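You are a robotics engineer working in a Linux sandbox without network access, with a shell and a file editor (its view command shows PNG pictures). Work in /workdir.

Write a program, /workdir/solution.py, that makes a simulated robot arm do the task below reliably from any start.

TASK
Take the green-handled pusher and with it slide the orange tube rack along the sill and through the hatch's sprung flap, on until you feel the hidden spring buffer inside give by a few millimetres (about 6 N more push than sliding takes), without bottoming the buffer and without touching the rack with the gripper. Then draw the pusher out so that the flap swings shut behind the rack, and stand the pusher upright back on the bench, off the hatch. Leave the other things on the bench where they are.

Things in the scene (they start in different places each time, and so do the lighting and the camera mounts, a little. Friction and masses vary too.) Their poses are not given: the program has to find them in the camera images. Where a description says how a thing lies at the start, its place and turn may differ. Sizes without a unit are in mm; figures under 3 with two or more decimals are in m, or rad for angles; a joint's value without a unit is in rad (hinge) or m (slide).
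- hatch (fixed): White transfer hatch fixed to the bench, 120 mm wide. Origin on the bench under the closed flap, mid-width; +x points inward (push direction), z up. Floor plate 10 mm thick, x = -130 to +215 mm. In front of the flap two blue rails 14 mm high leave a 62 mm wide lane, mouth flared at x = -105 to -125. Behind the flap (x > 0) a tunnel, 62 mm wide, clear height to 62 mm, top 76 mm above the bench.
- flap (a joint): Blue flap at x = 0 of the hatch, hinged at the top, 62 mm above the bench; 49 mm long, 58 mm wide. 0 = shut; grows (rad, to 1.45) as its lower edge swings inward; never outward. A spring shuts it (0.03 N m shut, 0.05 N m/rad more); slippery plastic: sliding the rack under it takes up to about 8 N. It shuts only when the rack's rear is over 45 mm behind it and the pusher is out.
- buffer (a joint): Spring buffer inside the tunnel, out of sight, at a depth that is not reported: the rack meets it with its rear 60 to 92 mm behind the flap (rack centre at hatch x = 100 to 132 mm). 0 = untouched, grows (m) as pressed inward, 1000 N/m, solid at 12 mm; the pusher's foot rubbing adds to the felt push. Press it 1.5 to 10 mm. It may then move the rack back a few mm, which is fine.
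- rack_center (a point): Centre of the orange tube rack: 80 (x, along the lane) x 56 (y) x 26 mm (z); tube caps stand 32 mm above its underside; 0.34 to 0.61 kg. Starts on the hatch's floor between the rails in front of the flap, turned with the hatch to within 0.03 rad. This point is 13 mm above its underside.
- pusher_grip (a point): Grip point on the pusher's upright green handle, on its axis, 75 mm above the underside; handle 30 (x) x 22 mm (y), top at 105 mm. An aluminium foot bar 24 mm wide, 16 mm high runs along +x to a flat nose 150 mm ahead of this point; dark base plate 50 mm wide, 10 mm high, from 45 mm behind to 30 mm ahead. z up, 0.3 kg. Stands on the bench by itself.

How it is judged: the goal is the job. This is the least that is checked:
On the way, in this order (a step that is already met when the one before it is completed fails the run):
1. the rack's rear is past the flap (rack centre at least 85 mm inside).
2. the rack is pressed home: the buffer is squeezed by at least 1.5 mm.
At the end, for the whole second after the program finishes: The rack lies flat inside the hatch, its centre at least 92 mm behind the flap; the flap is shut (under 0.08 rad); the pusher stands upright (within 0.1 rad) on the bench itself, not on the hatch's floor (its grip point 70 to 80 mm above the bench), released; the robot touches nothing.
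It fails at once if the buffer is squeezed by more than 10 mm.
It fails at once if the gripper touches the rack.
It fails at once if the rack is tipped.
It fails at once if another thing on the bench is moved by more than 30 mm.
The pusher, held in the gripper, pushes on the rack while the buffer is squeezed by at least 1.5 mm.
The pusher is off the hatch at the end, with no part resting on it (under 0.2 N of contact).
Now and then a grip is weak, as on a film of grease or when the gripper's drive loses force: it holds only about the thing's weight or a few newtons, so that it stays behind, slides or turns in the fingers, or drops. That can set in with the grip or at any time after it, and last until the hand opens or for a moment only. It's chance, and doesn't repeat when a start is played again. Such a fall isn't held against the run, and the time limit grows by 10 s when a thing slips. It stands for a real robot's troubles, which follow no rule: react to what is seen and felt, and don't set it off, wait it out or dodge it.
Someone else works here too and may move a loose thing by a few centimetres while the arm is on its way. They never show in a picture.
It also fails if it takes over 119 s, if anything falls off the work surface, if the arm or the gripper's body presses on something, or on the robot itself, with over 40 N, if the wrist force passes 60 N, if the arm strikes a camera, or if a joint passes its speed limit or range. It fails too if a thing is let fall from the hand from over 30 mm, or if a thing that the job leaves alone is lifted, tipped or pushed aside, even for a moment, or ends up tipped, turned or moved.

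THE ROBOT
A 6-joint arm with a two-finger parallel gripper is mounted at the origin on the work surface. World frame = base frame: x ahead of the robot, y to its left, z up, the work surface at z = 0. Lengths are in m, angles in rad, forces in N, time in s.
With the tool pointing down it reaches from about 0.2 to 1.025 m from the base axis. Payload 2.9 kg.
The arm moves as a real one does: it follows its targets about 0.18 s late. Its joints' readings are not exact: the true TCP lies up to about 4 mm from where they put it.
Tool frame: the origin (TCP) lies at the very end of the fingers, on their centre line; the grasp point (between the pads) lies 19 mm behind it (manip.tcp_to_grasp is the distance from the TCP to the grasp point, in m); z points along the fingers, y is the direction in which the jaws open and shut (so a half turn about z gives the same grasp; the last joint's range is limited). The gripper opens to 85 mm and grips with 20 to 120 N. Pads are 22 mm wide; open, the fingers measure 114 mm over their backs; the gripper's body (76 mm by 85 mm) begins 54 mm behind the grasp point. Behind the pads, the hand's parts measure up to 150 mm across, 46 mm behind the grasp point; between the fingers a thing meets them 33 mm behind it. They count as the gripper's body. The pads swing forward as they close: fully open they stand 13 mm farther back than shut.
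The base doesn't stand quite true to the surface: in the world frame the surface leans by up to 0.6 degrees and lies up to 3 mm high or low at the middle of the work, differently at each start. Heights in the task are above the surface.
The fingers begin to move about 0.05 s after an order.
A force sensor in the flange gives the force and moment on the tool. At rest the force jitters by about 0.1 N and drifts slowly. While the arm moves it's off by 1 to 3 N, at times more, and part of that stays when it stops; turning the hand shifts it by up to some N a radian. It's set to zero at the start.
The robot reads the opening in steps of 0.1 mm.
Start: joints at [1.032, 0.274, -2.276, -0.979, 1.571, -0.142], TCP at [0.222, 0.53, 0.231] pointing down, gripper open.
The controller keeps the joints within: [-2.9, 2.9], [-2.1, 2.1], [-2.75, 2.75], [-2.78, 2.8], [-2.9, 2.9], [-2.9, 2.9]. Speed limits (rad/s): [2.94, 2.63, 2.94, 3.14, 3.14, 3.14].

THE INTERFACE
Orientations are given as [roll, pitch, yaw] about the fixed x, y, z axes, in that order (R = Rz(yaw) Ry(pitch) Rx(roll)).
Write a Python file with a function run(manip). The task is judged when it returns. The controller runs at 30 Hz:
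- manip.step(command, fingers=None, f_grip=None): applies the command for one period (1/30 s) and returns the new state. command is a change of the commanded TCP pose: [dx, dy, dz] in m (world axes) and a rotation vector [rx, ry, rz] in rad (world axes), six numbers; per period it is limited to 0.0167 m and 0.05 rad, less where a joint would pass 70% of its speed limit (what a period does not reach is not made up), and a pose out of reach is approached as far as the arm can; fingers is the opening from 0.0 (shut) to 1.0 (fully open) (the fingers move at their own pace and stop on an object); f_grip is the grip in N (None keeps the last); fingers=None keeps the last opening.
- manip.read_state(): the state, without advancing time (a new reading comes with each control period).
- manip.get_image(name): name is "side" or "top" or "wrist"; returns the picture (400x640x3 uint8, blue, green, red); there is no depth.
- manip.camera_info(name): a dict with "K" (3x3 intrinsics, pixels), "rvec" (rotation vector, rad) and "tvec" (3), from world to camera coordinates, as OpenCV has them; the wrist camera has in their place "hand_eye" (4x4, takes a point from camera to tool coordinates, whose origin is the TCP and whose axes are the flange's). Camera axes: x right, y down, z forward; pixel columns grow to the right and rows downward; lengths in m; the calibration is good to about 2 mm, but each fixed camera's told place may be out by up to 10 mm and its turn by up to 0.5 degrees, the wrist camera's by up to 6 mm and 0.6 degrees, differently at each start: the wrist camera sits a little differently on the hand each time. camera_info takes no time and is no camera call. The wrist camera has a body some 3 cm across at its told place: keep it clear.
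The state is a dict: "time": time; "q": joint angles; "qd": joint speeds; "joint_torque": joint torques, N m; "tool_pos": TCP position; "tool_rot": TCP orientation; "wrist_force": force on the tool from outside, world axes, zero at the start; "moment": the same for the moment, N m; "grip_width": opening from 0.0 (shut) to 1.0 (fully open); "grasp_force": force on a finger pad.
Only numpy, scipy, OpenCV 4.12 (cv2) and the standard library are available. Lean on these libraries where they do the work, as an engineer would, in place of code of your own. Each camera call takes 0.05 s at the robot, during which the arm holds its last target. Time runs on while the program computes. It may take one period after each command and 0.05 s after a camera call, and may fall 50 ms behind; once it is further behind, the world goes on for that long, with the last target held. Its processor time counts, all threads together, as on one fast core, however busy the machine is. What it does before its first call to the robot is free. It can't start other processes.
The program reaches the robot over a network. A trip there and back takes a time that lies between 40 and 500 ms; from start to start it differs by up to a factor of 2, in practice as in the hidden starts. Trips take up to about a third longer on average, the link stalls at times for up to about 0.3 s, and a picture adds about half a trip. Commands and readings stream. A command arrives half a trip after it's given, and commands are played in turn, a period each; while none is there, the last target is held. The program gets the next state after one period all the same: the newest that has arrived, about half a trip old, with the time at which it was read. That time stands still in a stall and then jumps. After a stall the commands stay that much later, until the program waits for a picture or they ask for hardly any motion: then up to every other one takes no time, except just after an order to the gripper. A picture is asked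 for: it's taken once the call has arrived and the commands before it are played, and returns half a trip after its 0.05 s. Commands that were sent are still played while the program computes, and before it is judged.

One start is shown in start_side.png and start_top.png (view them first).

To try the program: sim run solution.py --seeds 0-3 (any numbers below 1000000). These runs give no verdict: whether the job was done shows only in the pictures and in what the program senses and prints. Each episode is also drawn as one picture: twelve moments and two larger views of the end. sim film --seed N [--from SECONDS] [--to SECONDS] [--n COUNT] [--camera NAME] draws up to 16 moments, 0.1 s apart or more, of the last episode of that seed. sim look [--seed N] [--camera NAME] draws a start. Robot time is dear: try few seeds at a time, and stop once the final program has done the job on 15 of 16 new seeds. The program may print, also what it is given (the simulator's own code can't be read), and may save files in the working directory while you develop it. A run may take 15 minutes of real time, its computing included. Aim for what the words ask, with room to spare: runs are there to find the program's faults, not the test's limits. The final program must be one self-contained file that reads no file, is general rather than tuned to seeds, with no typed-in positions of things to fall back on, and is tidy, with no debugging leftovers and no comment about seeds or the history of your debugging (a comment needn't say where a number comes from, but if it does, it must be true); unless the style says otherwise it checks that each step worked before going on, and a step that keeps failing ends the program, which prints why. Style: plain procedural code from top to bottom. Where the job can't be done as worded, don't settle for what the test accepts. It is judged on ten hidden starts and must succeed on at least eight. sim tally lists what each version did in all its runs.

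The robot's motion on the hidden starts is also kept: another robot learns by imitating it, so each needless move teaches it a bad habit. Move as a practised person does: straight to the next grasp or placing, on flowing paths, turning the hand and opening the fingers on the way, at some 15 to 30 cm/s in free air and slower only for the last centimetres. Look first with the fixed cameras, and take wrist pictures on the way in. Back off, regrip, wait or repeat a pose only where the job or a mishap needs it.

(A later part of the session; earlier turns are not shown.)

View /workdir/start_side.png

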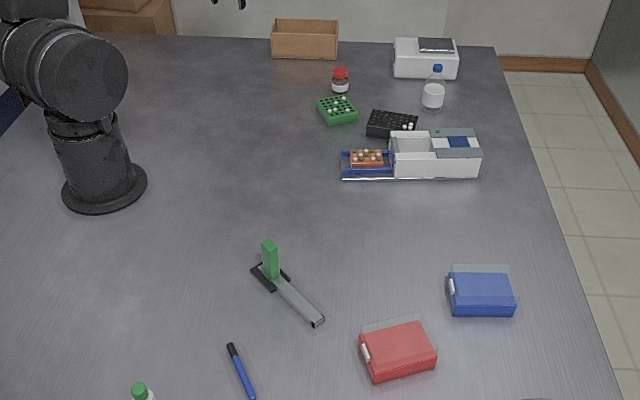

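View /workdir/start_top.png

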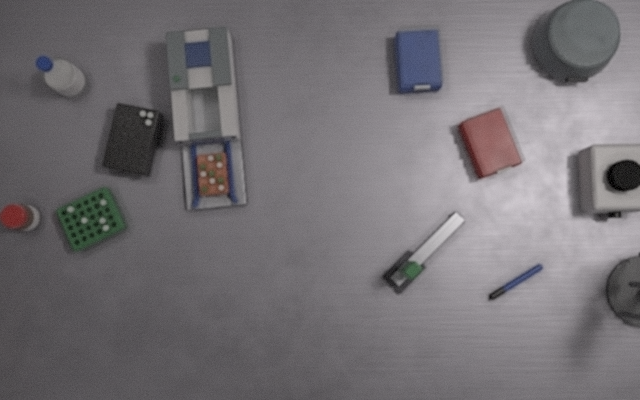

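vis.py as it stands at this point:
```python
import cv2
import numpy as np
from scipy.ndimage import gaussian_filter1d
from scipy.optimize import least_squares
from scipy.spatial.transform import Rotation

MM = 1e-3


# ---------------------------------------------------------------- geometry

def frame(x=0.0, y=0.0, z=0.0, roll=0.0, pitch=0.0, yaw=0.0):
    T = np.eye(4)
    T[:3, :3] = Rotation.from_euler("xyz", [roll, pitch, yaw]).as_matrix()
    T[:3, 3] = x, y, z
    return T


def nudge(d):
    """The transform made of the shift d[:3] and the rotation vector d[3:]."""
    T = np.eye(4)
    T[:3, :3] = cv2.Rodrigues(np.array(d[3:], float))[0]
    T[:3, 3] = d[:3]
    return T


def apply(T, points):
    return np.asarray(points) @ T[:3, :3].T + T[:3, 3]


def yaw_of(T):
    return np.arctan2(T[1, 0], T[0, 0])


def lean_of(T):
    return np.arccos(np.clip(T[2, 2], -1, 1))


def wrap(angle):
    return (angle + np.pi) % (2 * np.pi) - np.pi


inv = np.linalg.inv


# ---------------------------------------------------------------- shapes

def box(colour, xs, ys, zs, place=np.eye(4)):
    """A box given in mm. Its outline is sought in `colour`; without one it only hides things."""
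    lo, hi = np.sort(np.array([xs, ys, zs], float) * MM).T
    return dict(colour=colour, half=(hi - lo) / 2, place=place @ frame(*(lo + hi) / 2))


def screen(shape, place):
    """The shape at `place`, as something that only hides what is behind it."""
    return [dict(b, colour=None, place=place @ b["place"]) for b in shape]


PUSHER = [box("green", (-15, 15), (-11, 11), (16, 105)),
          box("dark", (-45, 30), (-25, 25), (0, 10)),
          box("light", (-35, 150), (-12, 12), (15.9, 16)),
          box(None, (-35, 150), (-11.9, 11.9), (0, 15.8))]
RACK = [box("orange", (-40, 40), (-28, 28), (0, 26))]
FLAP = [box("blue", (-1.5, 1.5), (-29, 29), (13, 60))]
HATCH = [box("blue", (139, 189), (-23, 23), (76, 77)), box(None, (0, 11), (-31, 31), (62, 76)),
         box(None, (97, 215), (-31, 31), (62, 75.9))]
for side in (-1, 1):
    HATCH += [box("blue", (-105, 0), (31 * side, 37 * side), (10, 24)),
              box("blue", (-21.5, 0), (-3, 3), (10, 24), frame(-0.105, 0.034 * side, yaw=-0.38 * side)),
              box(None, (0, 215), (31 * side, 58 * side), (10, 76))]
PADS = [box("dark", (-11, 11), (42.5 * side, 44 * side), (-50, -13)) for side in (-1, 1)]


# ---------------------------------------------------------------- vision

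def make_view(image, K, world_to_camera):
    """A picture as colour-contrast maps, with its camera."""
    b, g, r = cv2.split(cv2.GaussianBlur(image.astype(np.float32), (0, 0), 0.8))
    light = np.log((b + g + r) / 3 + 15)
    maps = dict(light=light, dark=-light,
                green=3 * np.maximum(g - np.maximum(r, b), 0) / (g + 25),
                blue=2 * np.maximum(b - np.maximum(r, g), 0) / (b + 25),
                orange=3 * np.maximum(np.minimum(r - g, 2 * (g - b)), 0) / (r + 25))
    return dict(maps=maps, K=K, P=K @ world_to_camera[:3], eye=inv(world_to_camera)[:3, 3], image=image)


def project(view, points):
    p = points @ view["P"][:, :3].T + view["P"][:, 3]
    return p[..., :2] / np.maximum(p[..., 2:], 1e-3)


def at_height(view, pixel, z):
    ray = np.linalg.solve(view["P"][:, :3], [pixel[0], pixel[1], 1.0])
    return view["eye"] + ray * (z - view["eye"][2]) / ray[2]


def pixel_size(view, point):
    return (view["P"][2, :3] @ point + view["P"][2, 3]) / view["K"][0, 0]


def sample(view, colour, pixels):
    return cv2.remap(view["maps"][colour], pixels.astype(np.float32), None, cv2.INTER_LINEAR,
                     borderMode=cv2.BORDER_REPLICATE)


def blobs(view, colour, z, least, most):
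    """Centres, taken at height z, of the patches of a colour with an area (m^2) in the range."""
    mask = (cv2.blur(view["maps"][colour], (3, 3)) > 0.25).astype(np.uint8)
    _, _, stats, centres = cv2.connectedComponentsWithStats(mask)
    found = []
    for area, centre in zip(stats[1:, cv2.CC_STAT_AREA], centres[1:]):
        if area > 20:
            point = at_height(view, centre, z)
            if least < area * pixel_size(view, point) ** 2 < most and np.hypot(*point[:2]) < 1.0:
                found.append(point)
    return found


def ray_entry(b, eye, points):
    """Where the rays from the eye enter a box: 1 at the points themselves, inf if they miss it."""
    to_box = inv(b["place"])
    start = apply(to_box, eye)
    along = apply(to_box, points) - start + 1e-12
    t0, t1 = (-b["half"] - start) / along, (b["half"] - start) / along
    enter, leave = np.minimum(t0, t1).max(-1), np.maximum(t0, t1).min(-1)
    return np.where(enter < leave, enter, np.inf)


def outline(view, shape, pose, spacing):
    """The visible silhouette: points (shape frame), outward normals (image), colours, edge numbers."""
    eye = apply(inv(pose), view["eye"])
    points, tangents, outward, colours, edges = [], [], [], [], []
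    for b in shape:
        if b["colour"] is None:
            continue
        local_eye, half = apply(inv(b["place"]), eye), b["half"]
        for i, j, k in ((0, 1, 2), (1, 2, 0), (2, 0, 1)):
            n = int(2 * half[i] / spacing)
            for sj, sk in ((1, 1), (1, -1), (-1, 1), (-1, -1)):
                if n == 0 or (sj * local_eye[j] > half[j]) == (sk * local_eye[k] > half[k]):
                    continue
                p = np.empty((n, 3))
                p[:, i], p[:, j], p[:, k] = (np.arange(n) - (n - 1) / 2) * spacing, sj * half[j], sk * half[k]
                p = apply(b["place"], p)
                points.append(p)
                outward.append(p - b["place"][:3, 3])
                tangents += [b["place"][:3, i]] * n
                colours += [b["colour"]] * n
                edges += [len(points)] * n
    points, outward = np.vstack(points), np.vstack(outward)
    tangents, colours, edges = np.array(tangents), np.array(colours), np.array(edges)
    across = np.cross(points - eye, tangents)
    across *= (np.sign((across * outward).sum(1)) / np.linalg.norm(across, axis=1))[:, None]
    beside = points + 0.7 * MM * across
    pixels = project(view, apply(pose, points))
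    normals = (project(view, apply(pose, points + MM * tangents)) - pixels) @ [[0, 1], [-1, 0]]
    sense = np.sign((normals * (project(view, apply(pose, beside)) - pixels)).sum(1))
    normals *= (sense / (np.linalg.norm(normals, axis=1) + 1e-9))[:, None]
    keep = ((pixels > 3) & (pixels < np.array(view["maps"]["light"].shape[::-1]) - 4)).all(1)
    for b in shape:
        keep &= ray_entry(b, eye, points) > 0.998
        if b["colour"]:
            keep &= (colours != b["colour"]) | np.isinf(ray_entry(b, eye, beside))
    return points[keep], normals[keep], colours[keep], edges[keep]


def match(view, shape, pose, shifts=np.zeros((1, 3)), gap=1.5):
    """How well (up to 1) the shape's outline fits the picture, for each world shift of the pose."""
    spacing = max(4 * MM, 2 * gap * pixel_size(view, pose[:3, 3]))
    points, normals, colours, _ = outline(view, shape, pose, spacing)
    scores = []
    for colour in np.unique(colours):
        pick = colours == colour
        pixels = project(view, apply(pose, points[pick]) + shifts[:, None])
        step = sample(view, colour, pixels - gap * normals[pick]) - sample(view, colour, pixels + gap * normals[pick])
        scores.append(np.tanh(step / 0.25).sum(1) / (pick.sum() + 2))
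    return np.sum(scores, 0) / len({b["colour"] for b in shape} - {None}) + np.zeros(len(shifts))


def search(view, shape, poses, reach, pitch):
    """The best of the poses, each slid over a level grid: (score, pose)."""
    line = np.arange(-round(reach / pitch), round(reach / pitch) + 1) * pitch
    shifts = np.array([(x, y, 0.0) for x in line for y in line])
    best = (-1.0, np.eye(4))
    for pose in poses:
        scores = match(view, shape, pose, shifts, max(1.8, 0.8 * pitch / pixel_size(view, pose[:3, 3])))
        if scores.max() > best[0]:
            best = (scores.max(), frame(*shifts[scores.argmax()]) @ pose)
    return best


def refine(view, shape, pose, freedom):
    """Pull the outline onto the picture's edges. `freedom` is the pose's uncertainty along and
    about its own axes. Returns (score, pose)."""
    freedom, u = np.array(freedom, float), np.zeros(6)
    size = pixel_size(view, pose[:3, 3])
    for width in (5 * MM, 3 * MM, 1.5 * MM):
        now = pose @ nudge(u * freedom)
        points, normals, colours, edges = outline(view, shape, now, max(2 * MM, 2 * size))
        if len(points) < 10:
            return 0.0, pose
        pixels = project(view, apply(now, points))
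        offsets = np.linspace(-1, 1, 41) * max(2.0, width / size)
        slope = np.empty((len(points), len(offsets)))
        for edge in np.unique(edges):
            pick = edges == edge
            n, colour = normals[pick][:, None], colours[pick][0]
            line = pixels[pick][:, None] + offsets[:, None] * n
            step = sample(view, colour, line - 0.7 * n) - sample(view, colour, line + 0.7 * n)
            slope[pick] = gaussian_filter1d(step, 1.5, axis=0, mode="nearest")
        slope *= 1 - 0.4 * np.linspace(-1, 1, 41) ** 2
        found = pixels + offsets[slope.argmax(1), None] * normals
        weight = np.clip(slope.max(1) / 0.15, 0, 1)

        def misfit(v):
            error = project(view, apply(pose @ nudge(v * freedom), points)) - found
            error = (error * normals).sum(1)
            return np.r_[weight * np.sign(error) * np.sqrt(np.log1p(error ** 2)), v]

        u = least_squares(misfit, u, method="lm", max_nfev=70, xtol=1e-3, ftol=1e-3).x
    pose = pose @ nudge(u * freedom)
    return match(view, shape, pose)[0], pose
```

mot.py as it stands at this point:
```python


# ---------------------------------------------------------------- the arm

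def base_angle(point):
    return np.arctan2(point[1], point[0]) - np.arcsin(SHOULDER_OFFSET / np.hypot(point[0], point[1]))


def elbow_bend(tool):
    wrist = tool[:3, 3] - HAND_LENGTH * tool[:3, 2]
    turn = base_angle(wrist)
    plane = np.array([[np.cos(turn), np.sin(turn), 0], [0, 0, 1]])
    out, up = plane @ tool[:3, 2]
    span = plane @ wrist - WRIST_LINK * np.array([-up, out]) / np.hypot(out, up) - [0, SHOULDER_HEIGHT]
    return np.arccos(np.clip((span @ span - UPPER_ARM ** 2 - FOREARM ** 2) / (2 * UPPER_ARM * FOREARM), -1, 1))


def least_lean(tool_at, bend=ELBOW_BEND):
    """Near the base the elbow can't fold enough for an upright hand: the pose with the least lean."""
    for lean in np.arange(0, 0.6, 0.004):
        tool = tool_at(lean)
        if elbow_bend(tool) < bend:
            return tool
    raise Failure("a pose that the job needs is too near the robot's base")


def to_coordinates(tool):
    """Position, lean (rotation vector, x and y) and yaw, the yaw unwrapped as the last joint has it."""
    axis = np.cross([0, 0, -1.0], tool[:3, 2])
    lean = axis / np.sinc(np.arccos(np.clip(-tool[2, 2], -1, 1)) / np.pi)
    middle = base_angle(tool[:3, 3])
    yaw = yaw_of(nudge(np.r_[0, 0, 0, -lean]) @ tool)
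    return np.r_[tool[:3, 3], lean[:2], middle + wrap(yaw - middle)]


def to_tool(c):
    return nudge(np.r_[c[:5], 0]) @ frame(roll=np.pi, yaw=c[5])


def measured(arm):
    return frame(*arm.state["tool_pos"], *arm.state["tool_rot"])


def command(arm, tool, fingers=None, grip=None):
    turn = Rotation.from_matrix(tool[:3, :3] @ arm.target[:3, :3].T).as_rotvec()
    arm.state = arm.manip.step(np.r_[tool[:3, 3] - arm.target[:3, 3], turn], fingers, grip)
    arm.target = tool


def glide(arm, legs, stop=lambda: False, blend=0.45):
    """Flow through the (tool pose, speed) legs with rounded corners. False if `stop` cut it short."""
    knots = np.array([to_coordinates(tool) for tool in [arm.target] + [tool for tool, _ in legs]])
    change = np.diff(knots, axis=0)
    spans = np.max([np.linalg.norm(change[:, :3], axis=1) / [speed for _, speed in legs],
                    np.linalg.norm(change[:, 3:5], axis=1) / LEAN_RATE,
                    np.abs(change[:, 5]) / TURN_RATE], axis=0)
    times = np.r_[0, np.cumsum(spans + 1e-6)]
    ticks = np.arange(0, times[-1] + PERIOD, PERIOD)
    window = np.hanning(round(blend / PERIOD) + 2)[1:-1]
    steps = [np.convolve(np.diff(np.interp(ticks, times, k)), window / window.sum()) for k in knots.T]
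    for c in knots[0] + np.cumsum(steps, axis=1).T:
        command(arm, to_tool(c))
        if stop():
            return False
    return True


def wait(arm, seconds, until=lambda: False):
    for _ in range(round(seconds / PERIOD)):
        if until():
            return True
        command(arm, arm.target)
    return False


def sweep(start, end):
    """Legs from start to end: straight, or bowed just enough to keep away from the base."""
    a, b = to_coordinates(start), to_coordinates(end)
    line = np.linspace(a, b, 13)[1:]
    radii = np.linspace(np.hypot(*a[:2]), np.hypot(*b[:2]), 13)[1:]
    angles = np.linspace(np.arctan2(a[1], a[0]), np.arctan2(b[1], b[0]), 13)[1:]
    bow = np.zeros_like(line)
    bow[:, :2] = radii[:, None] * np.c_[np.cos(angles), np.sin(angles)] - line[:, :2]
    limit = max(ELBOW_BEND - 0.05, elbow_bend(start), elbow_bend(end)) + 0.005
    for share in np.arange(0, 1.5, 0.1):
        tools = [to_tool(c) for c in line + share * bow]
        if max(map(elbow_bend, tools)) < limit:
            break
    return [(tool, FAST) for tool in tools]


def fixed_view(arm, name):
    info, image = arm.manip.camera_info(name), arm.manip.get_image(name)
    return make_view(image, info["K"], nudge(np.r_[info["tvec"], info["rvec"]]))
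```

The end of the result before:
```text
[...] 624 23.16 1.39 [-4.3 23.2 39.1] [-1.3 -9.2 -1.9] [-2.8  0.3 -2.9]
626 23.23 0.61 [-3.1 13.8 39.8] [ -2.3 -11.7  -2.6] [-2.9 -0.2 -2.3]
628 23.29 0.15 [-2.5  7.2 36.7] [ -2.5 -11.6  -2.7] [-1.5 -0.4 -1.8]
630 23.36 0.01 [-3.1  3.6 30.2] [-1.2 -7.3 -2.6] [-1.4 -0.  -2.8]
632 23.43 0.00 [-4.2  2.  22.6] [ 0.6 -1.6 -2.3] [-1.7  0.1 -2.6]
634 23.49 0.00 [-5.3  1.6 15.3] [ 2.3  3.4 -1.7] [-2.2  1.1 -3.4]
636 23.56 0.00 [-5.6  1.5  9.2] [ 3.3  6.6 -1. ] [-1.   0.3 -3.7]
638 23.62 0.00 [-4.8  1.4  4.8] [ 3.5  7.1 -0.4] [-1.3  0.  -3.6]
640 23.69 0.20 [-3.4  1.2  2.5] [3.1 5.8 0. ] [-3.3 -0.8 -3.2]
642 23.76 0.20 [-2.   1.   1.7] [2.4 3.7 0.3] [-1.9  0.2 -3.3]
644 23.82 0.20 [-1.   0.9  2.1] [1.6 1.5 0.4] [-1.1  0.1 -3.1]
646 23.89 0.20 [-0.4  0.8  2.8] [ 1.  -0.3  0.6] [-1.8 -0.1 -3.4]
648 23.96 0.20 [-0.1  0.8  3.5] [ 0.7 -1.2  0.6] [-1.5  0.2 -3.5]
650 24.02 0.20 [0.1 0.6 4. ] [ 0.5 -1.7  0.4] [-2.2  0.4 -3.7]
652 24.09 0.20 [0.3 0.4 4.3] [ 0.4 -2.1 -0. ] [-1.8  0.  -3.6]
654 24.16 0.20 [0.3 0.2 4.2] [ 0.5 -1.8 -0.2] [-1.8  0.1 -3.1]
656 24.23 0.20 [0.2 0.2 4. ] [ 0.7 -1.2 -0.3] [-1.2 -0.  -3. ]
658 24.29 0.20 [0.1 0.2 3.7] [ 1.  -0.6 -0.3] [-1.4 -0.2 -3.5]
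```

```bash
cd /workdir; cat > head.py <<'E'
"""Push the tube rack through the hatch's flap onto its spring buffer, then put the pusher away.

The jaws close along the pusher's length, so the pads bear the push directly and the wrist camera
sees the whole foot from the side. Things are located by fitting their outlines to the pictures.
Poses are 4x4 matrices. The pusher's frame lies on its underside, below the handle.
"""
from types import SimpleNamespace

import cv2
import numpy as np
from numpy.linalg import inv
from scipy.ndimage import gaussian_filter1d
from scipy.optimize import brentq, least_squares
from scipy.spatial.transform import Rotation

MM = 1e-3
PERIOD = 1 / 30

# The arm
SHOULDER_HEIGHT, SHOULDER_OFFSET = 0.3215, 0.0817
UPPER_ARM, FOREARM, WRIST_LINK, HAND_LENGTH = 0.458, 0.3667, 0.2407, 0.2269
ELBOW_BEND, ELBOW_BEND_TO_GRASP = 2.70, 2.73
UPRIGHT_REACH = 0.455       # an upright hand can't come much nearer to the base near the bench
WRIST_RANGE = 2.7
FAST, MEDIUM, SLOW = 0.28, 0.16, 0.08
TURN_RATE, LEAN_RATE = 1.15, 0.45
FIRM, SOFT = 100.0, 20.0    # grip forces
RELEASED = 0.7              # opening that frees the handle

# The job
NOSE, HEEL = 0.150, -0.045
GRIP_HEIGHT = 0.080         # of the grasp point on the handle
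HOVER = 0.070               # above the grasp, the fingers clear the handle
CARRY_HEIGHT, OVER_HATCH, OVER_RACK, OVER_RAILS = 0.070, 0.110, 0.052, 0.045
RIDE_HEIGHT = 0.018         # of the pusher's underside above the bench, in the lane
BUFFER_FROM, BUFFER_TO = 0.060, 0.092
BUFFER_RATE = 1000.0
PRESS = 6.0                 # push on top of the sliding force
GOOD_FIT = 0.5
ATTEMPTS = 5


class Failure(Exception):
    """The job can't go on."""


class Mishap(Exception):
    """Something went wrong that a new grasp may put right."""
E
cat > job.py <<'E'


def wrist_picture(arm):
    wait(arm, 0.35)
    image = arm.manip.get_image("wrist")
    arm.state = arm.manip.read_state()
    return image


def wrist_view(arm, image):
    return make_view(image, arm.K, inv(measured(arm) @ arm.hand_eye))


def felt(arm, key, count):
    return np.median([state[key] for state in arm.history[-count:]], axis=0)


def holding(arm):
    return 0.020 < arm.state["grip_width"] * 0.085 < 0.045


def grip_is_sound(arm):
    return abs(arm.state["grip_width"] * 0.085 - 0.030) < 0.004 and arm.state["grasp_force"] > 0.65 * FIRM


def held_pusher(arm):
    return measured(arm) @ inv(arm.hold)


def nose_in_hatch(arm, scene):
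    return apply(inv(scene.hatch) @ held_pusher(arm), [NOSE, 0, 0])


def plain_hold(side):
    """The tool in the pusher's frame, with the camera on its left (1) or right (-1)."""
    return frame(z=GRIP_HEIGHT - 0.019, roll=np.pi, yaw=side * np.pi / 2)


def seated(hold):
    """The hold once the flat pads have squared the handle: it can only slide and roll between them."""
    plain = plain_hold(np.sign(hold[1, 0]))
    off = plain @ inv(hold)
    _, y, z = apply(off, [0, 0, GRIP_HEIGHT])
    return inv(frame(0, y, z, roll=np.arctan2(off[2, 1], off[2, 2])) @ frame(z=-GRIP_HEIGHT)) @ plain


def lane_pose(arm, scene, x, y=0.0, z=RIDE_HEIGHT):
    """The tool pose that puts the nose at a point of the hatch, the heel raised if the reach needs it."""
    return least_lean(lambda lean: scene.hatch @ frame(x, y, z, pitch=lean) @ frame(-NOSE) @ arm.hold)


# ---------------------------------------------------------------- finding things

def find_pusher(view, hatch, yaws=np.arange(0, 2 * np.pi, 0.1)):
    """The standing pusher: (score, pose)."""
    fits = [search(view, PUSHER, [frame(x, y, yaw=yaw) for yaw in yaws], 0.018, 0.003)
            for x, y, _ in blobs(view, "green", 0.07, 4e-4, 5e-3)]
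    score, pose = best_of(fits)
    if score < 0.15:
        return score, pose
    shape = PUSHER + screen(HATCH, inv(pose) @ hatch)
    on_hatch = hatch_gap(hatch, apply(pose, FOOTPRINT)).min() < 0.005
    stances = [frame(), frame(z=0.01), frame(z=0.004, pitch=-0.09)] if on_hatch else [frame()]
    poses = [pose @ frame(yaw=yaw) @ stance for yaw in np.linspace(-0.1, 0.1, 11) for stance in stances]
    pose = search(view, shape, poses, 0.0045, 0.0015)[1]
    tilt = 0.03 if on_hatch else 0.003
    return refine(view, shape, pose, [0.01, 0.01, 0.001, tilt, tilt, 0.05])


def find_hatch(view):
    """The hatch, sought around the rack on its sill: (score, pose)."""
    shape = HATCH + screen(RACK, RACK_ON_SILL)
    fits = []
    for x, y, _ in blobs(view, "orange", 0.033, 6e-4, 8e-3):
        yaws = np.arctan2(y, x) + np.arange(-1.0, 1.0, 0.04)
        fits.append(search(view, shape, [frame(x, y, 0.01, yaw=yaw) @ inv(RACK_ON_SILL) for yaw in yaws], 0.024, 0.003))
    score, pose = best_of(fits)
    return refine(view, shape, pose, [0.01, 0.01, 0, 0, 0, 0.05]) if fits else (score, pose)


def agreed(fits, name):
    """The level pose that is the mean of the good fits near the best one."""
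    score, best = best_of(fits)
    if score < 0.4:
        raise Failure(f"can't find {name}")
    offs = [inv(best) @ pose for s, pose in fits if s >= 0.4 and np.linalg.norm((pose - best)[:3, 3]) < 0.04]
    x, y, _ = apply(best, np.mean([off[:3, 3] for off in offs], axis=0))
    return frame(x, y, yaw=yaw_of(best) + np.mean([yaw_of(off) for off in offs if abs(yaw_of(off)) < 0.1]))


def survey(arm):
    """Find the hatch and the pusher with the fixed cameras, and map where the bench isn't bare."""
    top, side = fixed_view(arm, "top"), fixed_view(arm, "side")
    hatches = [find_hatch(view) for view in (top, side)]
    hatch = agreed(hatches, "the hatch with the rack on its sill")
    pushers = [find_pusher(view, hatch) for view in (top, side)]
    pusher = agreed(pushers, "the pusher")

    maps = top["maps"]
    edges = cv2.morphologyEx(cv2.medianBlur(maps["light"], 5), cv2.MORPH_GRADIENT, np.ones((5, 5)))
    busy = (edges > 0.3) | (maps["green"] + maps["blue"] + maps["orange"] > 0.3)
    known = np.zeros(busy.shape, np.uint8)
    for b in screen(PUSHER, pusher) + screen(HATCH + [FLOOR], hatch):
        corners = project(top, apply(b["place"], (2 * np.array(list(np.ndindex(2, 2, 2))) - 1) * b["half"]))
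        cv2.fillConvexPoly(known, cv2.convexHull(corners.astype(np.int32)), 1)
    busy &= cv2.dilate(known, np.ones((19, 19))) == 0
    distance = cv2.distanceTransform((~busy).astype(np.uint8), cv2.DIST_L2, 3)
    maps["room"] = distance * np.float32(pixel_size(top, hatch[:3, 3]))
    return SimpleNamespace(hatch=hatch, pusher=pusher, top=top, bench=0.0, rack_rear=None, pressed=False)


def hatch_gap(hatch, points, front=-0.130):
    """How far points are, seen from above, outside the part of the hatch behind `front`."""
    p = apply(inv(hatch), points)
    return np.maximum(np.maximum(front - p[..., 0], p[..., 0] - 0.215), np.abs(p[..., 1]) - 0.060)


def free_spot(scene, pusher):
    """The nearest place on the bench with room for the pusher, turned as it is."""
    below = frame(*pusher[:2, 3], scene.bench, yaw=yaw_of(pusher))
    line = np.arange(-0.24, 0.241, 0.02)
    shifts = np.array([(x, y, 0) for x in line for y in line]) @ below[:3, :3].T
    points = apply(below, FOOTPRINT) + shifts[:, None]
    room = sample(scene.top, "room", project(scene.top, points)).min(1)
    radius = np.linalg.norm(below[:2, 3] + shifts[:, :2], axis=1)
    allowed = (hatch_gap(scene.hatch, points).min(1) > 0.025) & (radius > UPRIGHT_REACH) & (radius < 0.8)
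    cost = np.linalg.norm(shifts, axis=1) + 4 * np.maximum(0.06 - room, 0)
    return frame(*shifts[np.where(allowed, cost, np.inf).argmin()]) @ below


def calibrate_on_pads(arm, image):
    """Correct the wrist camera's place from where it sees the fully open pads."""
    view = make_view(image, arm.K, inv(arm.hand_eye))
    pose = search(view, PADS, [frame(z=z) for z in np.arange(-0.012, 0.0091, 0.003)], 0.01, 0.001)[1]
    score, pose = refine(view, PADS, pose, [0.005, 0.005, 0.005, 0, 0, 0.005])
    if score > GOOD_FIT:
        arm.hand_eye = inv(pose) @ arm.hand_eye


def measure_hold(arm, scene, image):
    """See how the pusher sits in the hand. What the pads don't allow is put down to the camera."""
    view, expected = wrist_view(arm, image), held_pusher(arm)
    shape = PUSHER + screen(HATCH, inv(expected) @ scene.hatch)
    freedom = [0.003, 0.003, 0.003, 0.02, 0.005, 0.02]
    poses = [expected @ frame(z=z) for z in np.arange(-0.006, 0.0061, 0.002)]
    score, pose = refine(view, shape, search(view, shape, poses, 0.003, 0.001)[1], freedom)
    if score < GOOD_FIT:
        poses = [expected @ frame(z=GRIP_HEIGHT, roll=roll) @ frame(z=-GRIP_HEIGHT - slide)
                 for slide in np.arange(0, 0.04, 0.005) for roll in np.arange(-0.4, 0.41, 0.08)]
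        score, pose = refine(view, shape, search(view, shape, poses, 0.009, 0.003)[1], freedom)
    if score > 0.4:
        tool = measured(arm)
        arm.hold = seated(inv(pose) @ tool)
        arm.hand_eye = inv(arm.hold) @ inv(pose) @ tool @ arm.hand_eye
    return score > 0.4


def measure_lane(arm, scene, image):
    """Locate the rails and the rack from close by, in the picture that also shows the pusher."""
    view, pusher = wrist_view(arm, image), held_pusher(arm)
    hatch = frame(*scene.hatch[:2, 3], scene.bench, yaw=yaw_of(scene.hatch))

    def rails(rack):
        return HATCH + screen(RACK, rack) + screen(PUSHER, inv(hatch) @ pusher)

    hatch = search(view, rails(RACK_ON_SILL), [hatch], 0.03, 0.0015)[1]
    places = [hatch @ frame(x, 0, 0.01) for x in np.arange(-0.120, -0.039, 0.010)]
    rack_score, rack = search(view, RACK, places, 0.006, 0.002)
    score, hatch = refine(view, rails(inv(hatch) @ rack), hatch, [0.01, 0.01, 0.0003, 0, 0, 0.01])
    if score < 0.4 or rack_score < 0.25:
        raise Mishap("can't make out the rack between the rails")
    scene.hatch, scene.bench = hatch, hatch[2, 3]
    scene.rack_rear = (inv(hatch) @ rack)[0, 3] - 0.040


# ---------------------------------------------------------------- the steps of the job

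def choose_grasp(arm, scene):
    """Of the two ways round, the grasp that needs the least turning, above all with the load."""
    point = apply(scene.pusher, [0, 0, GRIP_HEIGHT])
    point[2] = max(point[2], GRIP_HEIGHT - 0.004)
    axis = np.cross([0, 0, 1], point) / np.hypot(*point[:2])
    options = []
    for side in (1, -1):
        upright = frame(z=-GRIP_HEIGHT, yaw=yaw_of(scene.pusher)) @ plain_hold(side)
        tool = least_lean(lambda lean: nudge(np.r_[point, lean * axis]) @ upright, ELBOW_BEND_TO_GRASP)
        yaw = to_coordinates(tool)[5]
        turning = abs(yaw - yaw_of(scene.hatch) - side * np.pi / 2) + 0.5 * abs(yaw - to_coordinates(arm.target)[5])
        if abs(yaw - base_angle(point)) < WRIST_RANGE:
            options.append((-turning, tool))
    return best_of(options)[1]


def is_near(arm, tool, distance, turn):
    off = to_coordinates(tool) - to_coordinates(arm.target)
    return np.hypot(*off[:2]) < distance and abs(off[5]) < turn


def look_at_pusher(arm, scene):
    image = wrist_picture(arm)
    if arm.state["grip_width"] > 0.99:
        calibrate_on_pads(arm, image)
    view = wrist_view(arm, image)
    score, pose = find_pusher(view, scene.hatch, yaw_of(scene.pusher) + np.array([-0.1, 0, 0.1]))
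    if score < 0.6:
        score, pose = best_of([(score, pose), find_pusher(view, scene.hatch)])
    if score > GOOD_FIT:
        scene.pusher = pose
    return score > GOOD_FIT


def rise(arm):
    """Lift the open hand clear of the handle."""
    lift = GRIP_HEIGHT - 0.019 + HOVER - arm.target[2, 3]
    if lift > 0.015:
        glide(arm, [(frame(z=lift) @ arm.target, MEDIUM)])


def reach_pusher(arm, scene, travel):
    """Bring the open fingers round the handle, after a close look on the way in."""
    for _ in range(4):
        if travel:
            rise(arm)
            glide(arm, sweep(arm.target, frame(z=HOVER) @ choose_grasp(arm, scene)))
        travel = True
        if not look_at_pusher(arm, scene):
            fits = [find_pusher(fixed_view(arm, name), scene.hatch) for name in ("side", "top")]
            scene.pusher = agreed(fits, "the pusher standing anywhere")
            continue
        grasp = choose_grasp(arm, scene)
        height = arm.target[2, 3] - grasp[2, 3]
        if height > 0.04 and is_near(arm, grasp, 0.07, 0.7):
            return glide(arm, [(frame(z=0.045) @ grasp, MEDIUM), (grasp, 0.11)])
        if is_near(arm, grasp, 0.01, 0.2):
            return glide(arm, [(grasp, SLOW)], blend=0.25)
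    raise Failure("can't get the hand over the pusher")


def close_on_handle(arm, grip):
    command(arm, arm.target, 0.0, grip)
    if not wait(arm, 1.8, lambda: holding(arm) and felt(arm, "grasp_force", 5) > 0.7 * grip):
        raise Mishap("the fingers got no firm hold of the handle")


def take_pusher(arm, scene):
    arm.hold = seated(inv(scene.pusher) @ arm.target)
    squared = arm.target @ inv(arm.hold)
    on_bench = hatch_gap(scene.hatch, apply(scene.pusher, FOOTPRINT)).min() > 0
    arm.lifted, scene.picked_at = False, arm.target if on_bench else None
    if lean_of(inv(scene.pusher) @ squared) > 0.025:
        # Squaring the handle would lever the foot into the bench: lift it a little before gripping hard.
        close_on_handle(arm, SOFT)
        glide(arm, [(frame(z=0.02) @ arm.target, SLOW)], blend=0.25)
        scene.picked_at = None
    close_on_handle(arm, FIRM)


def haul(arm, legs, blocked=lambda: False):
    """Move with the pusher, minding the grip."""
    arm.lifted = True
    if not glide(arm, legs, lambda: blocked() or not grip_is_sound(arm)):
        raise Mishap("the pusher met something hard" if grip_is_sound(arm) else "the grip gave way")


def carry_to_lane(arm, scene):
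    """Carry the pusher to just over the sill and look at both. Returns the way down behind the rack."""
    aside = np.sign((inv(scene.hatch) @ scene.pusher)[1, 3])
    camera_leads = aside * arm.hold[1, 0] < 0
    lookout = lane_pose(arm, scene, -0.07, aside * (0.05 if camera_leads else 0.022), CARRY_HEIGHT)
    lowest = apply(arm.target @ inv(arm.hold), FOOTPRINT)[:, 2].min()
    raised = frame(z=CARRY_HEIGHT - lowest) @ arm.target
    legs = [(raised, MEDIUM)] + sweep(raised, lookout)
    over = [i for i, (tool, _) in enumerate(legs)
            if hatch_gap(scene.hatch, apply(tool @ inv(arm.hold), FOOTPRINT), front=0).min() < 0.035]
    if over:
        extra = np.interp(range(len(legs)), [over[-1] + 1, len(legs) - 1], [OVER_HATCH - CARRY_HEIGHT, 0])
        legs = [(frame(z=z) @ tool, speed) for z, (tool, speed) in zip(extra, legs)]
    haul(arm, legs)

    image, before = wrist_picture(arm), arm.hold
    if not grip_is_sound(arm):
        raise Mishap("the grip gave way")
    if not measure_hold(arm, scene, image):
        raise Mishap("can't make out the pusher in the hand")
    moved = inv(before) @ arm.hold
    if np.linalg.norm(moved[:3, 3]) > 0.012 or lean_of(moved) > 0.12:
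        raise Mishap("the pusher has slipped in the fingers")
    if scene.rack_rear is None:
        if scene.picked_at is not None and abs(moved[2, 3]) < 0.005:
            scene.bench = (scene.picked_at @ inv(arm.hold))[2, 3]
        measure_lane(arm, scene, image)
    behind = scene.rack_rear - 0.016
    return behind, [(lane_pose(arm, scene, behind, z=OVER_RACK), MEDIUM), (lane_pose(arm, scene, behind), 0.1)]


def push_through_flap(arm, scene, start, way_in):
    """Slide the rack in briskly, to just short of the nearest place where the buffer can be."""
    rest = felt(arm, "wrist_force", 1)
    legs = [(lane_pose(arm, scene, x), SLOW) for x in np.linspace(start, BUFFER_FROM - 0.014, 14)[1:]]
    haul(arm, way_in + legs, lambda: np.linalg.norm((felt(arm, "wrist_force", 3) - rest)[:2]) > 25)


def press_home(arm, scene):
    """Creep on until the buffer pushes back. Readings come late, so the target never leads the last
    one by more than the buffer could still give."""
    inward = scene.hatch[:3, 0]
    x = apply(inv(scene.hatch) @ arm.target @ inv(arm.hold), [NOSE, 0, 0])[0]
    deepest = BUFFER_TO + 0.014
    record = []
    for _ in range(round(20 / PERIOD)):
        if not grip_is_sound(arm):
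            raise Mishap("the grip gave way")
        record.append((nose_in_hatch(arm, scene)[0], -arm.state["wrist_force"] @ inward))
        depths, pushes = np.array(record).T
        depth, extra = depths[-3:].mean(), 0.0
        sliding = pushes[(depths > depth - 0.018) & (depths < depth - 0.007)]
        if depth > BUFFER_FROM - 0.005 and len(sliding):
            extra = max(pushes[-3:].mean() - np.median(sliding), 0.0)
            if pushes[-4:].min() - np.median(sliding) > PRESS - 1.7:
                scene.pressed = True
                print(f"Buffer felt: {extra:.1f} N over sliding, the rack's rear {depth / MM:.0f} mm inside.")
                return
        if depth > deepest - 0.001:
            break
        allowed = min(max(depth + (PRESS - extra) / BUFFER_RATE, BUFFER_FROM), deepest)
        x += np.clip(0.35 * (allowed - x), 0, 0.018 * PERIOD)
        command(arm, lane_pose(arm, scene, x))
    raise Mishap("felt no buffer")


def way_out(arm, scene):
    """Legs that draw the pusher from under the flap and lift it over the rails, as far as needed."""
    if under_flap(arm, scene):
        return [(lane_pose(arm, scene, -0.012), 0.13), (lane_pose(arm, scene, -0.028, z=OVER_RAILS), MEDIUM)]
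    lowest = apply(arm.target @ inv(arm.hold), FOOTPRINT)[:, 2].min() - scene.bench
    return [(frame(z=max(OVER_RAILS - lowest, 0)) @ arm.target, MEDIUM)]


def under_flap(arm, scene):
    x, y, z = nose_in_hatch(arm, scene)
    return x > -0.012 and abs(y) < 0.031 and z < 0.04


def release(arm):
    command(arm, arm.target, RELEASED)
    if not wait(arm, 2.0, lambda: arm.state["grip_width"] > 0.45):
        raise Failure("the fingers don't open")


def stand_on_bench(arm, scene):
    """Set the pusher down nose first in a soft grip, which yields until the touch is felt; then level it."""
    pusher = arm.target @ inv(arm.hold)
    spot, legs = free_spot(scene, pusher), []
    if np.linalg.norm((spot - pusher)[:2, 3]) > 0.005:
        legs = way_out(arm, scene)
        pusher = legs[-1][0] @ inv(arm.hold)
        spot = free_spot(scene, pusher)
        legs.append((frame(z=pusher[2, 3] - scene.bench - 0.005) @ spot @ arm.hold, 0.22))

    def nose_down(height):
        return spot @ frame(NOSE, 0, height, pitch=0.06) @ frame(-NOSE) @ arm.hold

    height = 0.007
    if not glide(arm, legs + [(nose_down(height), 0.1)], lambda: not holding(arm)):
        raise Mishap("the pusher slipped out of the fingers")
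    force, moment = felt(arm, "wrist_force", 9), felt(arm, "moment", 9)
    for _ in range(round(6 / PERIOD)):
        reached = apply(inv(spot) @ held_pusher(arm), [NOSE, 0, 0])[2]
        touched = (moment - felt(arm, "moment", 2)) @ spot[:3, 1] > 0.2 or felt(arm, "wrist_force", 7)[2] > force[2] + 2.5
        if touched and reached < 0.012 or reached < -0.010 or not holding(arm):
            break
        height -= np.clip(height - reached + 0.004, 0, 0.012 * PERIOD) if reached < 0.012 else 0.006 * PERIOD
        command(arm, nose_down(height), grip=SOFT)
    scene.pusher = frame(z=reached + 0.001) @ spot
    glide(arm, [(scene.pusher @ arm.hold, 0.04)], blend=0.25)
    wait(arm, 0.15)
    release(arm)


def let_go(arm, scene):
    """After a mishap, leave the pusher standing and the hand open, ready for a new grasp."""
    if holding(arm) and arm.lifted:
        on_floor = under_flap(arm, scene) and nose_in_hatch(arm, scene)[0] > 0.015
        if not on_floor:
            image = wrist_picture(arm)
            if holding(arm):
                measure_hold(arm, scene, image)
                return stand_on_bench(arm, scene)
    scene.pusher = held_pusher(arm)
    release(arm)


def check_result(arm, scene):
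    if not look_at_pusher(arm, scene) or hatch_gap(scene.hatch, apply(scene.pusher, FOOTPRINT)).min() < 0.003:
        raise Mishap("the pusher isn't standing on the bare bench")
    # From above, an open flap or a rack left short would show in the tunnel just behind the hinge.
    view = fixed_view(arm, "top")
    points = [[(x, y, 0.04) for x in np.linspace(0.022, 0.042, 6)] for y in np.linspace(-0.012, 0.012, 5)]
    pixels = project(view, apply(scene.hatch_from_top, points))
    if np.mean(sample(view, "blue", pixels) + sample(view, "orange", pixels) > 0.3) > 0.4:
        raise Failure("the flap hasn't shut behind the rack")


def run(manip):
    camera, state = manip.camera_info("wrist"), manip.read_state()
    arm = SimpleNamespace(manip=manip, state=state, history=[state], K=camera["K"], hand_eye=camera["hand_eye"],
                          target=frame(*state["tool_pos"], *state["tool_rot"]), hold=None, lifted=False)
    try:
        scene = survey(arm)
        for attempt in range(ATTEMPTS):
            try:
                if attempt > 0:
                    let_go(arm, scene)
                reach_pusher(arm, scene, travel=attempt == 0)
                if not (scene.pressed and stands_clear(scene)):
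                    take_pusher(arm, scene)
                    if not scene.pressed:
                        start, way_in = resume_in_lane(arm, scene) if under_flap(arm, scene) else carry_to_lane(arm, scene)
                        push_through_flap(arm, scene, start, way_in)
                        press_home(arm, scene)
                    stand_on_bench(arm, scene)
                rise(arm)
                check_result(arm, scene)
                print("Done: the rack is home, the flap is shut and the pusher stands on the bench.")
                return
            except Mishap as mishap:
                print(f"At {arm.state['time']:.1f} s: {mishap}.")
        raise Failure(f"no success in {ATTEMPTS} attempts")
    except Failure as failure:
        print(f"Stopped: {failure}.")
E
python3 - <<'E'
v=open('vis.py').read();m=open('mot.py').read();j=open('job.py').read()
v=v[v.index('\n\n# ------'):].replace("inv = np.linalg.inv\n\n\n","")
def rep(s,a,b):
    assert s.count(a)==1,a
    return s.replace(a,b)
v=rep(v,'PUSHER = [box("green", (-15, 15), (-11, 11), (16, 105)),','PUSHER = [box("green", (-14, 14), (-10.2, 10.2), (16, 105)),     # slimmed for its rounded corners')
v=rep(v,'"light", (-35, 150)','"light", (-35.5, 150)')
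v=rep(v,'FLAP = [box("blue", (-1.5, 1.5), (-29, 29), (13, 60))]\n','RACK_ON_SILL = frame(-0.06, 0, 0.01)     # midway along the rails, where searches begin\nFLOOR = box(None, (-130, 215), (-60, 60), (0, 10))\n')
v=rep(v,'RACK = [box','FOOTPRINT = np.array([(x, y if x > 0.035 else 2 * y, 0) for x in np.linspace(HEEL, NOSE, 14) for y in (-0.0125, 0.0125)])\nRACK = [box')
a=v.index('for side in (-1, 1):\n    HATCH');b=v.index('\n\n\n# ---------------------------------------------------------------- vision')
v=v[:a]+'''HATCH += [b for s in (-1, 1) for b in (
    box("blue", (-105, -1), (31.3 * s, 38 * s), (10, 24)),
    box("blue", (-20.5, 0), (-3, 3), (10, 24), frame(-0.105, 0.0343 * s, yaw=-0.34 * s)),
    box(None, (0, 215), (31 * s, 58 * s), (10, 76)))]
PADS = [box("dark", (-11, 11), (42.5 * s, 44 * s), (-50, -13)) for s in (-1, 1)]     # open, in the tool frame'''+v[b:]
v=rep(v,'''    best = (-1.0, np.eye(4))
''','''    fits = []
''')
v=rep(v,'''        if scores.max() > best[0]:
            best = (scores.max(), frame(*shifts[scores.argmax()]) @ pose)
    return best
''','''        fits.append((scores.max(), frame(*shifts[scores.argmax()]) @ pose))
    return best_of(fits)
''')
v=rep(v,'def search(','def best_of(fits):\n    return max(fits, key=lambda fit: fit[0], default=(0.0, np.eye(4)))\n\n\ndef search(')
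v=rep(v,', image=image)',')')
a=m.index('    for lean in np.arange');b=m.index('\n\ndef to_coordinates')
m=m[:a]+'''    upright = tool_at(0.0)
    if elbow_bend(upright) <= bend:
        return upright
    if elbow_bend(tool_at(0.6)) >= bend:
        raise Failure("a pose that the job needs is too near the robot's base")
    return tool_at(brentq(lambda lean: elbow_bend(tool_at(lean)) - bend, 0, 0.6, xtol=1e-4))
'''+m[b:]
m=rep(m,'    arm.target = tool\n','    arm.target = tool\n    arm.history.append(arm.state)\n')
a=m.index('    for c in knots[0]');b=m.index('\n\ndef wait')
m=m[:a]+'''    here = knots[0]
    for step in np.transpose(steps):
        if stop():
            for share in (0.8, 0.6, 0.4, 0.2):
                here = here + share * step
                command(arm, to_tool(here))
            return False
        here = here + step
        command(arm, to_tool(here))
    return True
'''+m[b:]
m=rep(m,'    return [(tool, FAST) for tool in tools]','''    last = line[-1] - to_coordinates(tools[-2])
    easing = to_tool(line[-1] - last * min(1, 0.015 / (np.linalg.norm(last[:3]) + 1e-6)))
    return [(tool, FAST) for tool in tools[:-1] + [easing]] + [(end, SLOW)]''')
j=rep(j,'top=top, bench=0.0, rack_rear=None, pressed=False)','top=top, bench=0.0, picked_at=None, rack_rear=None,\n                           pressed=False, hatch_from_top=hatches[0][1] if hatches[0][0] > 0.4 else hatch)')
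j=rep(j,'def push_through_flap','''def resume_in_lane(arm, scene):
    """After a new grasp under the flap: come off the floor, and off the buffer if the rack is on it."""
    start = min(nose_in_hatch(arm, scene)[0], BUFFER_FROM - 0.016)
    return start, [(lane_pose(arm, scene, start), SLOW)]


def push_through_flap''')
j=rep(j,'def free_spot','''def stands_clear(scene):
    return hatch_gap(scene.hatch, apply(scene.pusher, FOOTPRINT)).min() > 0.005


def free_spot''')
j=rep(j,'''    on_bench = hatch_gap(scene.hatch, apply(scene.pusher, FOOTPRINT)).min() > 0
    arm.lifted, scene.picked_at = False, arm.target if on_bench else None''','''    arm.lifted, scene.picked_at = False, arm.target if stands_clear(scene) else None''')
j=rep(j,'hatch_gap(scene.hatch, apply(scene.pusher, FOOTPRINT)).min() < 0.003','not stands_clear(scene)')
j=rep(j,'''        grasp = choose_grasp(arm, scene)
        height''','''        if scene.pressed and stands_clear(scene):
            return
        grasp = choose_grasp(arm, scene)
        height''')
open('solution.py','w').write(open('head.py').read()+v+m+j)
E
cat > trace.txt <<'E'

np.set_printoptions(precision=3,suppress=True,linewidth=200)
six=lambda T:' '.join('%.1f'%a for a in T[:3,3]*1e3)+' | '+' '.join('%.3f'%a for a in Rotation.from_matrix(T[:3,:3]).as_euler('xyz'))
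_sc=[]
def _tr(name,show):
    f=globals()[name]
    def g(*a,**k):
        _sc.clear();r=f(*a,**k);print('%.1f'%a[0].state['time'],name,np.round(_sc,2),show(r,*a));return r
    globals()[name]=g
_rf=refine
def refine(*a):
    r=_rf(*a);_sc.append(r[0]);return r
_tr('survey',lambda r,a:setattr(a.manip,'note',r.hatch) or six(r.pusher)+'  H '+six(r.hatch))
_tr('look_at_pusher',lambda r,a,s:six(s.pusher)+'  he '+six(a.hand_eye@inv(a.manip.camera_info('wrist')['hand_eye'])))
_tr('measure_hold',lambda r,a,s,i:six(plain_hold(np.sign(a.hold[1,0]))@inv(a.hold))+'  he '+six(a.hand_eye@inv(a.manip.camera_info('wrist')['hand_eye'])))
_tr('measure_lane',lambda r,a,s,i:setattr(a.manip,'note',s.hatch) or six(s.hatch)+' rear %.0f pickz %s'%(s.rack_rear*1e3,s.picked_at is not None and round((s.picked_at@inv(a.hold))[2,3]*1e3,1)))
_tr('stand_on_bench',lambda r,a,s:six(s.pusher)+' q3min %.3f q6max %.2f'%(min(h['q'][2] for h in a.history),max(abs(h['q'][5]) for h in a.history)))
E
cat solution.py trace.txt wrap.txt > dbg.py; sim run dbg.py --seeds 0-2
```

```text
seed 0: ran (27.24 s, 0.72 s of it while the program computed)
  peaks (forces smoothed over 0.04 s; joint_speed as a share of its limit): {'wrist_N': 16.35, 'joint_speed': 0.24}
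  printed:
    0.0 survey [0.72 0.83 0.81 0.82] 481.9 -370.0 0.0 | 0.000 0.000 -1.032  H 654.9 -2.0 0.0 | 0.000 0.000 -0.203
    6.4 look_at_pusher [0.81 0.84] 480.2 -367.6 -4.3 | 0.002 0.012 -1.021  he 2.8 -2.5 3.5 | -0.000 0.000 0.005
    11.6 measure_hold [0.7] -0.0 -0.1 -1.2 | -0.001 0.000 0.000  he 2.8 -1.5 3.5 | -0.004 0.000 0.009
    11.6 measure_lane [0.75] 653.7 -2.5 -4.0 | 0.000 0.000 -0.192 rear -98 pickz -5.2
    Buffer felt: 5.2 N over sliding, the rack's rear 88 mm inside.
    23.4 stand_on_bench [] 478.4 133.5 -0.0 | 0.000 0.000 -0.192 q3min -2.702 q6max 1.57
    25.2 look_at_pusher [0.84] 482.0 133.2 -0.4 | 0.002 0.004 -0.201  he 2.8 -1.5 3.5 | -0.004 0.000 0.009
    Done: the rack is home, the flap is shut and the pusher stands on the bench.
    tag 106949
seed 1: ran (24.23 s, 0.73 s of it while the program computed)
  peaks (forces smoothed over 0.04 s; joint_speed as a share of its limit): {'wrist_N': 45.42, 'joint_speed': 0.43}
  printed:
    0.0 survey [0.77 0.83 0.79 0.85] 595.4 -214.3 0.0 | 0.000 0.000 2.160  H 719.5 48.8 0.0 | 0.000 0.000 0.171
    5.5 look_at_pusher [0.84 0.74] 597.0 -214.3 -5.3 | 0.008 -0.009 2.160  he 2.1 3.6 3.2 | -0.000 0.000 0.006
    10.8 measure_hold [0.66] 0.0 1.0 -3.3 | 0.013 0.000 0.000  he 2.1 3.2 3.1 | -0.017 0.000 0.004
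    10.8 measure_lane [0.81] 722.7 54.0 -7.5 | 0.000 0.000 0.175 rear -98 pickz -7.3
    Buffer felt: 5.1 N over sliding, the rack's rear 73 mm inside.
    20.8 stand_on_bench [] 510.3 117.9 -6.9 | 0.000 0.000 0.175 q3min -2.663 q6max 1.48
    22.4 look_at_pusher [0.68] 515.6 119.1 -4.3 | 0.004 0.015 0.166  he 2.1 3.2 3.1 | -0.017 0.000 0.004
    Done: the rack is home, the flap is shut and the pusher stands on the bench.
    tag 81710
seed 2: ran (24.95 s, 0.68 s of it while the program computed)
  peaks (forces smoothed over 0.04 s; joint_speed as a share of its limit): {'wrist_N': 13.77, 'joint_speed': 0.34}; upsets: ['pusher was moved 19 mm at 4.2 s']
  printed:
    0.0 survey [0.7  0.68 0.84 0.85] 514.3 -179.2 0.0 | 0.000 0.000 -2.380  H 708.8 -55.8 0.0 | 0.000 0.000 -0.163
    5.3 look_at_pusher [0.78 0.72] 520.0 -188.6 -6.4 | -0.006 0.001 -2.385  he 4.3 -1.1 1.2 | -0.000 0.000 -0.001
    10.8 measure_hold [0.75] 0.0 -1.1 -2.8 | -0.015 0.000 0.000  he 4.3 -1.2 1.2 | 0.003 -0.000 0.002
    10.8 measure_lane [0.77] 700.2 -58.4 -5.9 | 0.000 0.000 -0.167 rear -104 pickz -6.8
    Buffer felt: 5.4 N over sliding, the rack's rear 81 mm inside.
    21.4 stand_on_bench [] 521.5 73.0 -2.8 | 0.000 0.000 -0.167 q3min -2.702 q6max 1.72
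    23.1 look_at_pusher [0.83] 524.6 75.0 -3.3 | 0.004 -0.002 -0.167  he 4.3 -1.2 1.2 | 0.003 -0.000 0.002
    Done: the rack is home, the flap is shut and the pusher stands on the bench.
    tag 120356
seed 0 drawn, picture: /workdir/pics/film_21_0.png
seed 1 drawn, picture: /workdir/pics/film_21_1.png
seed 2 drawn, picture: /workdir/pics/film_21_2.png
3 run
```

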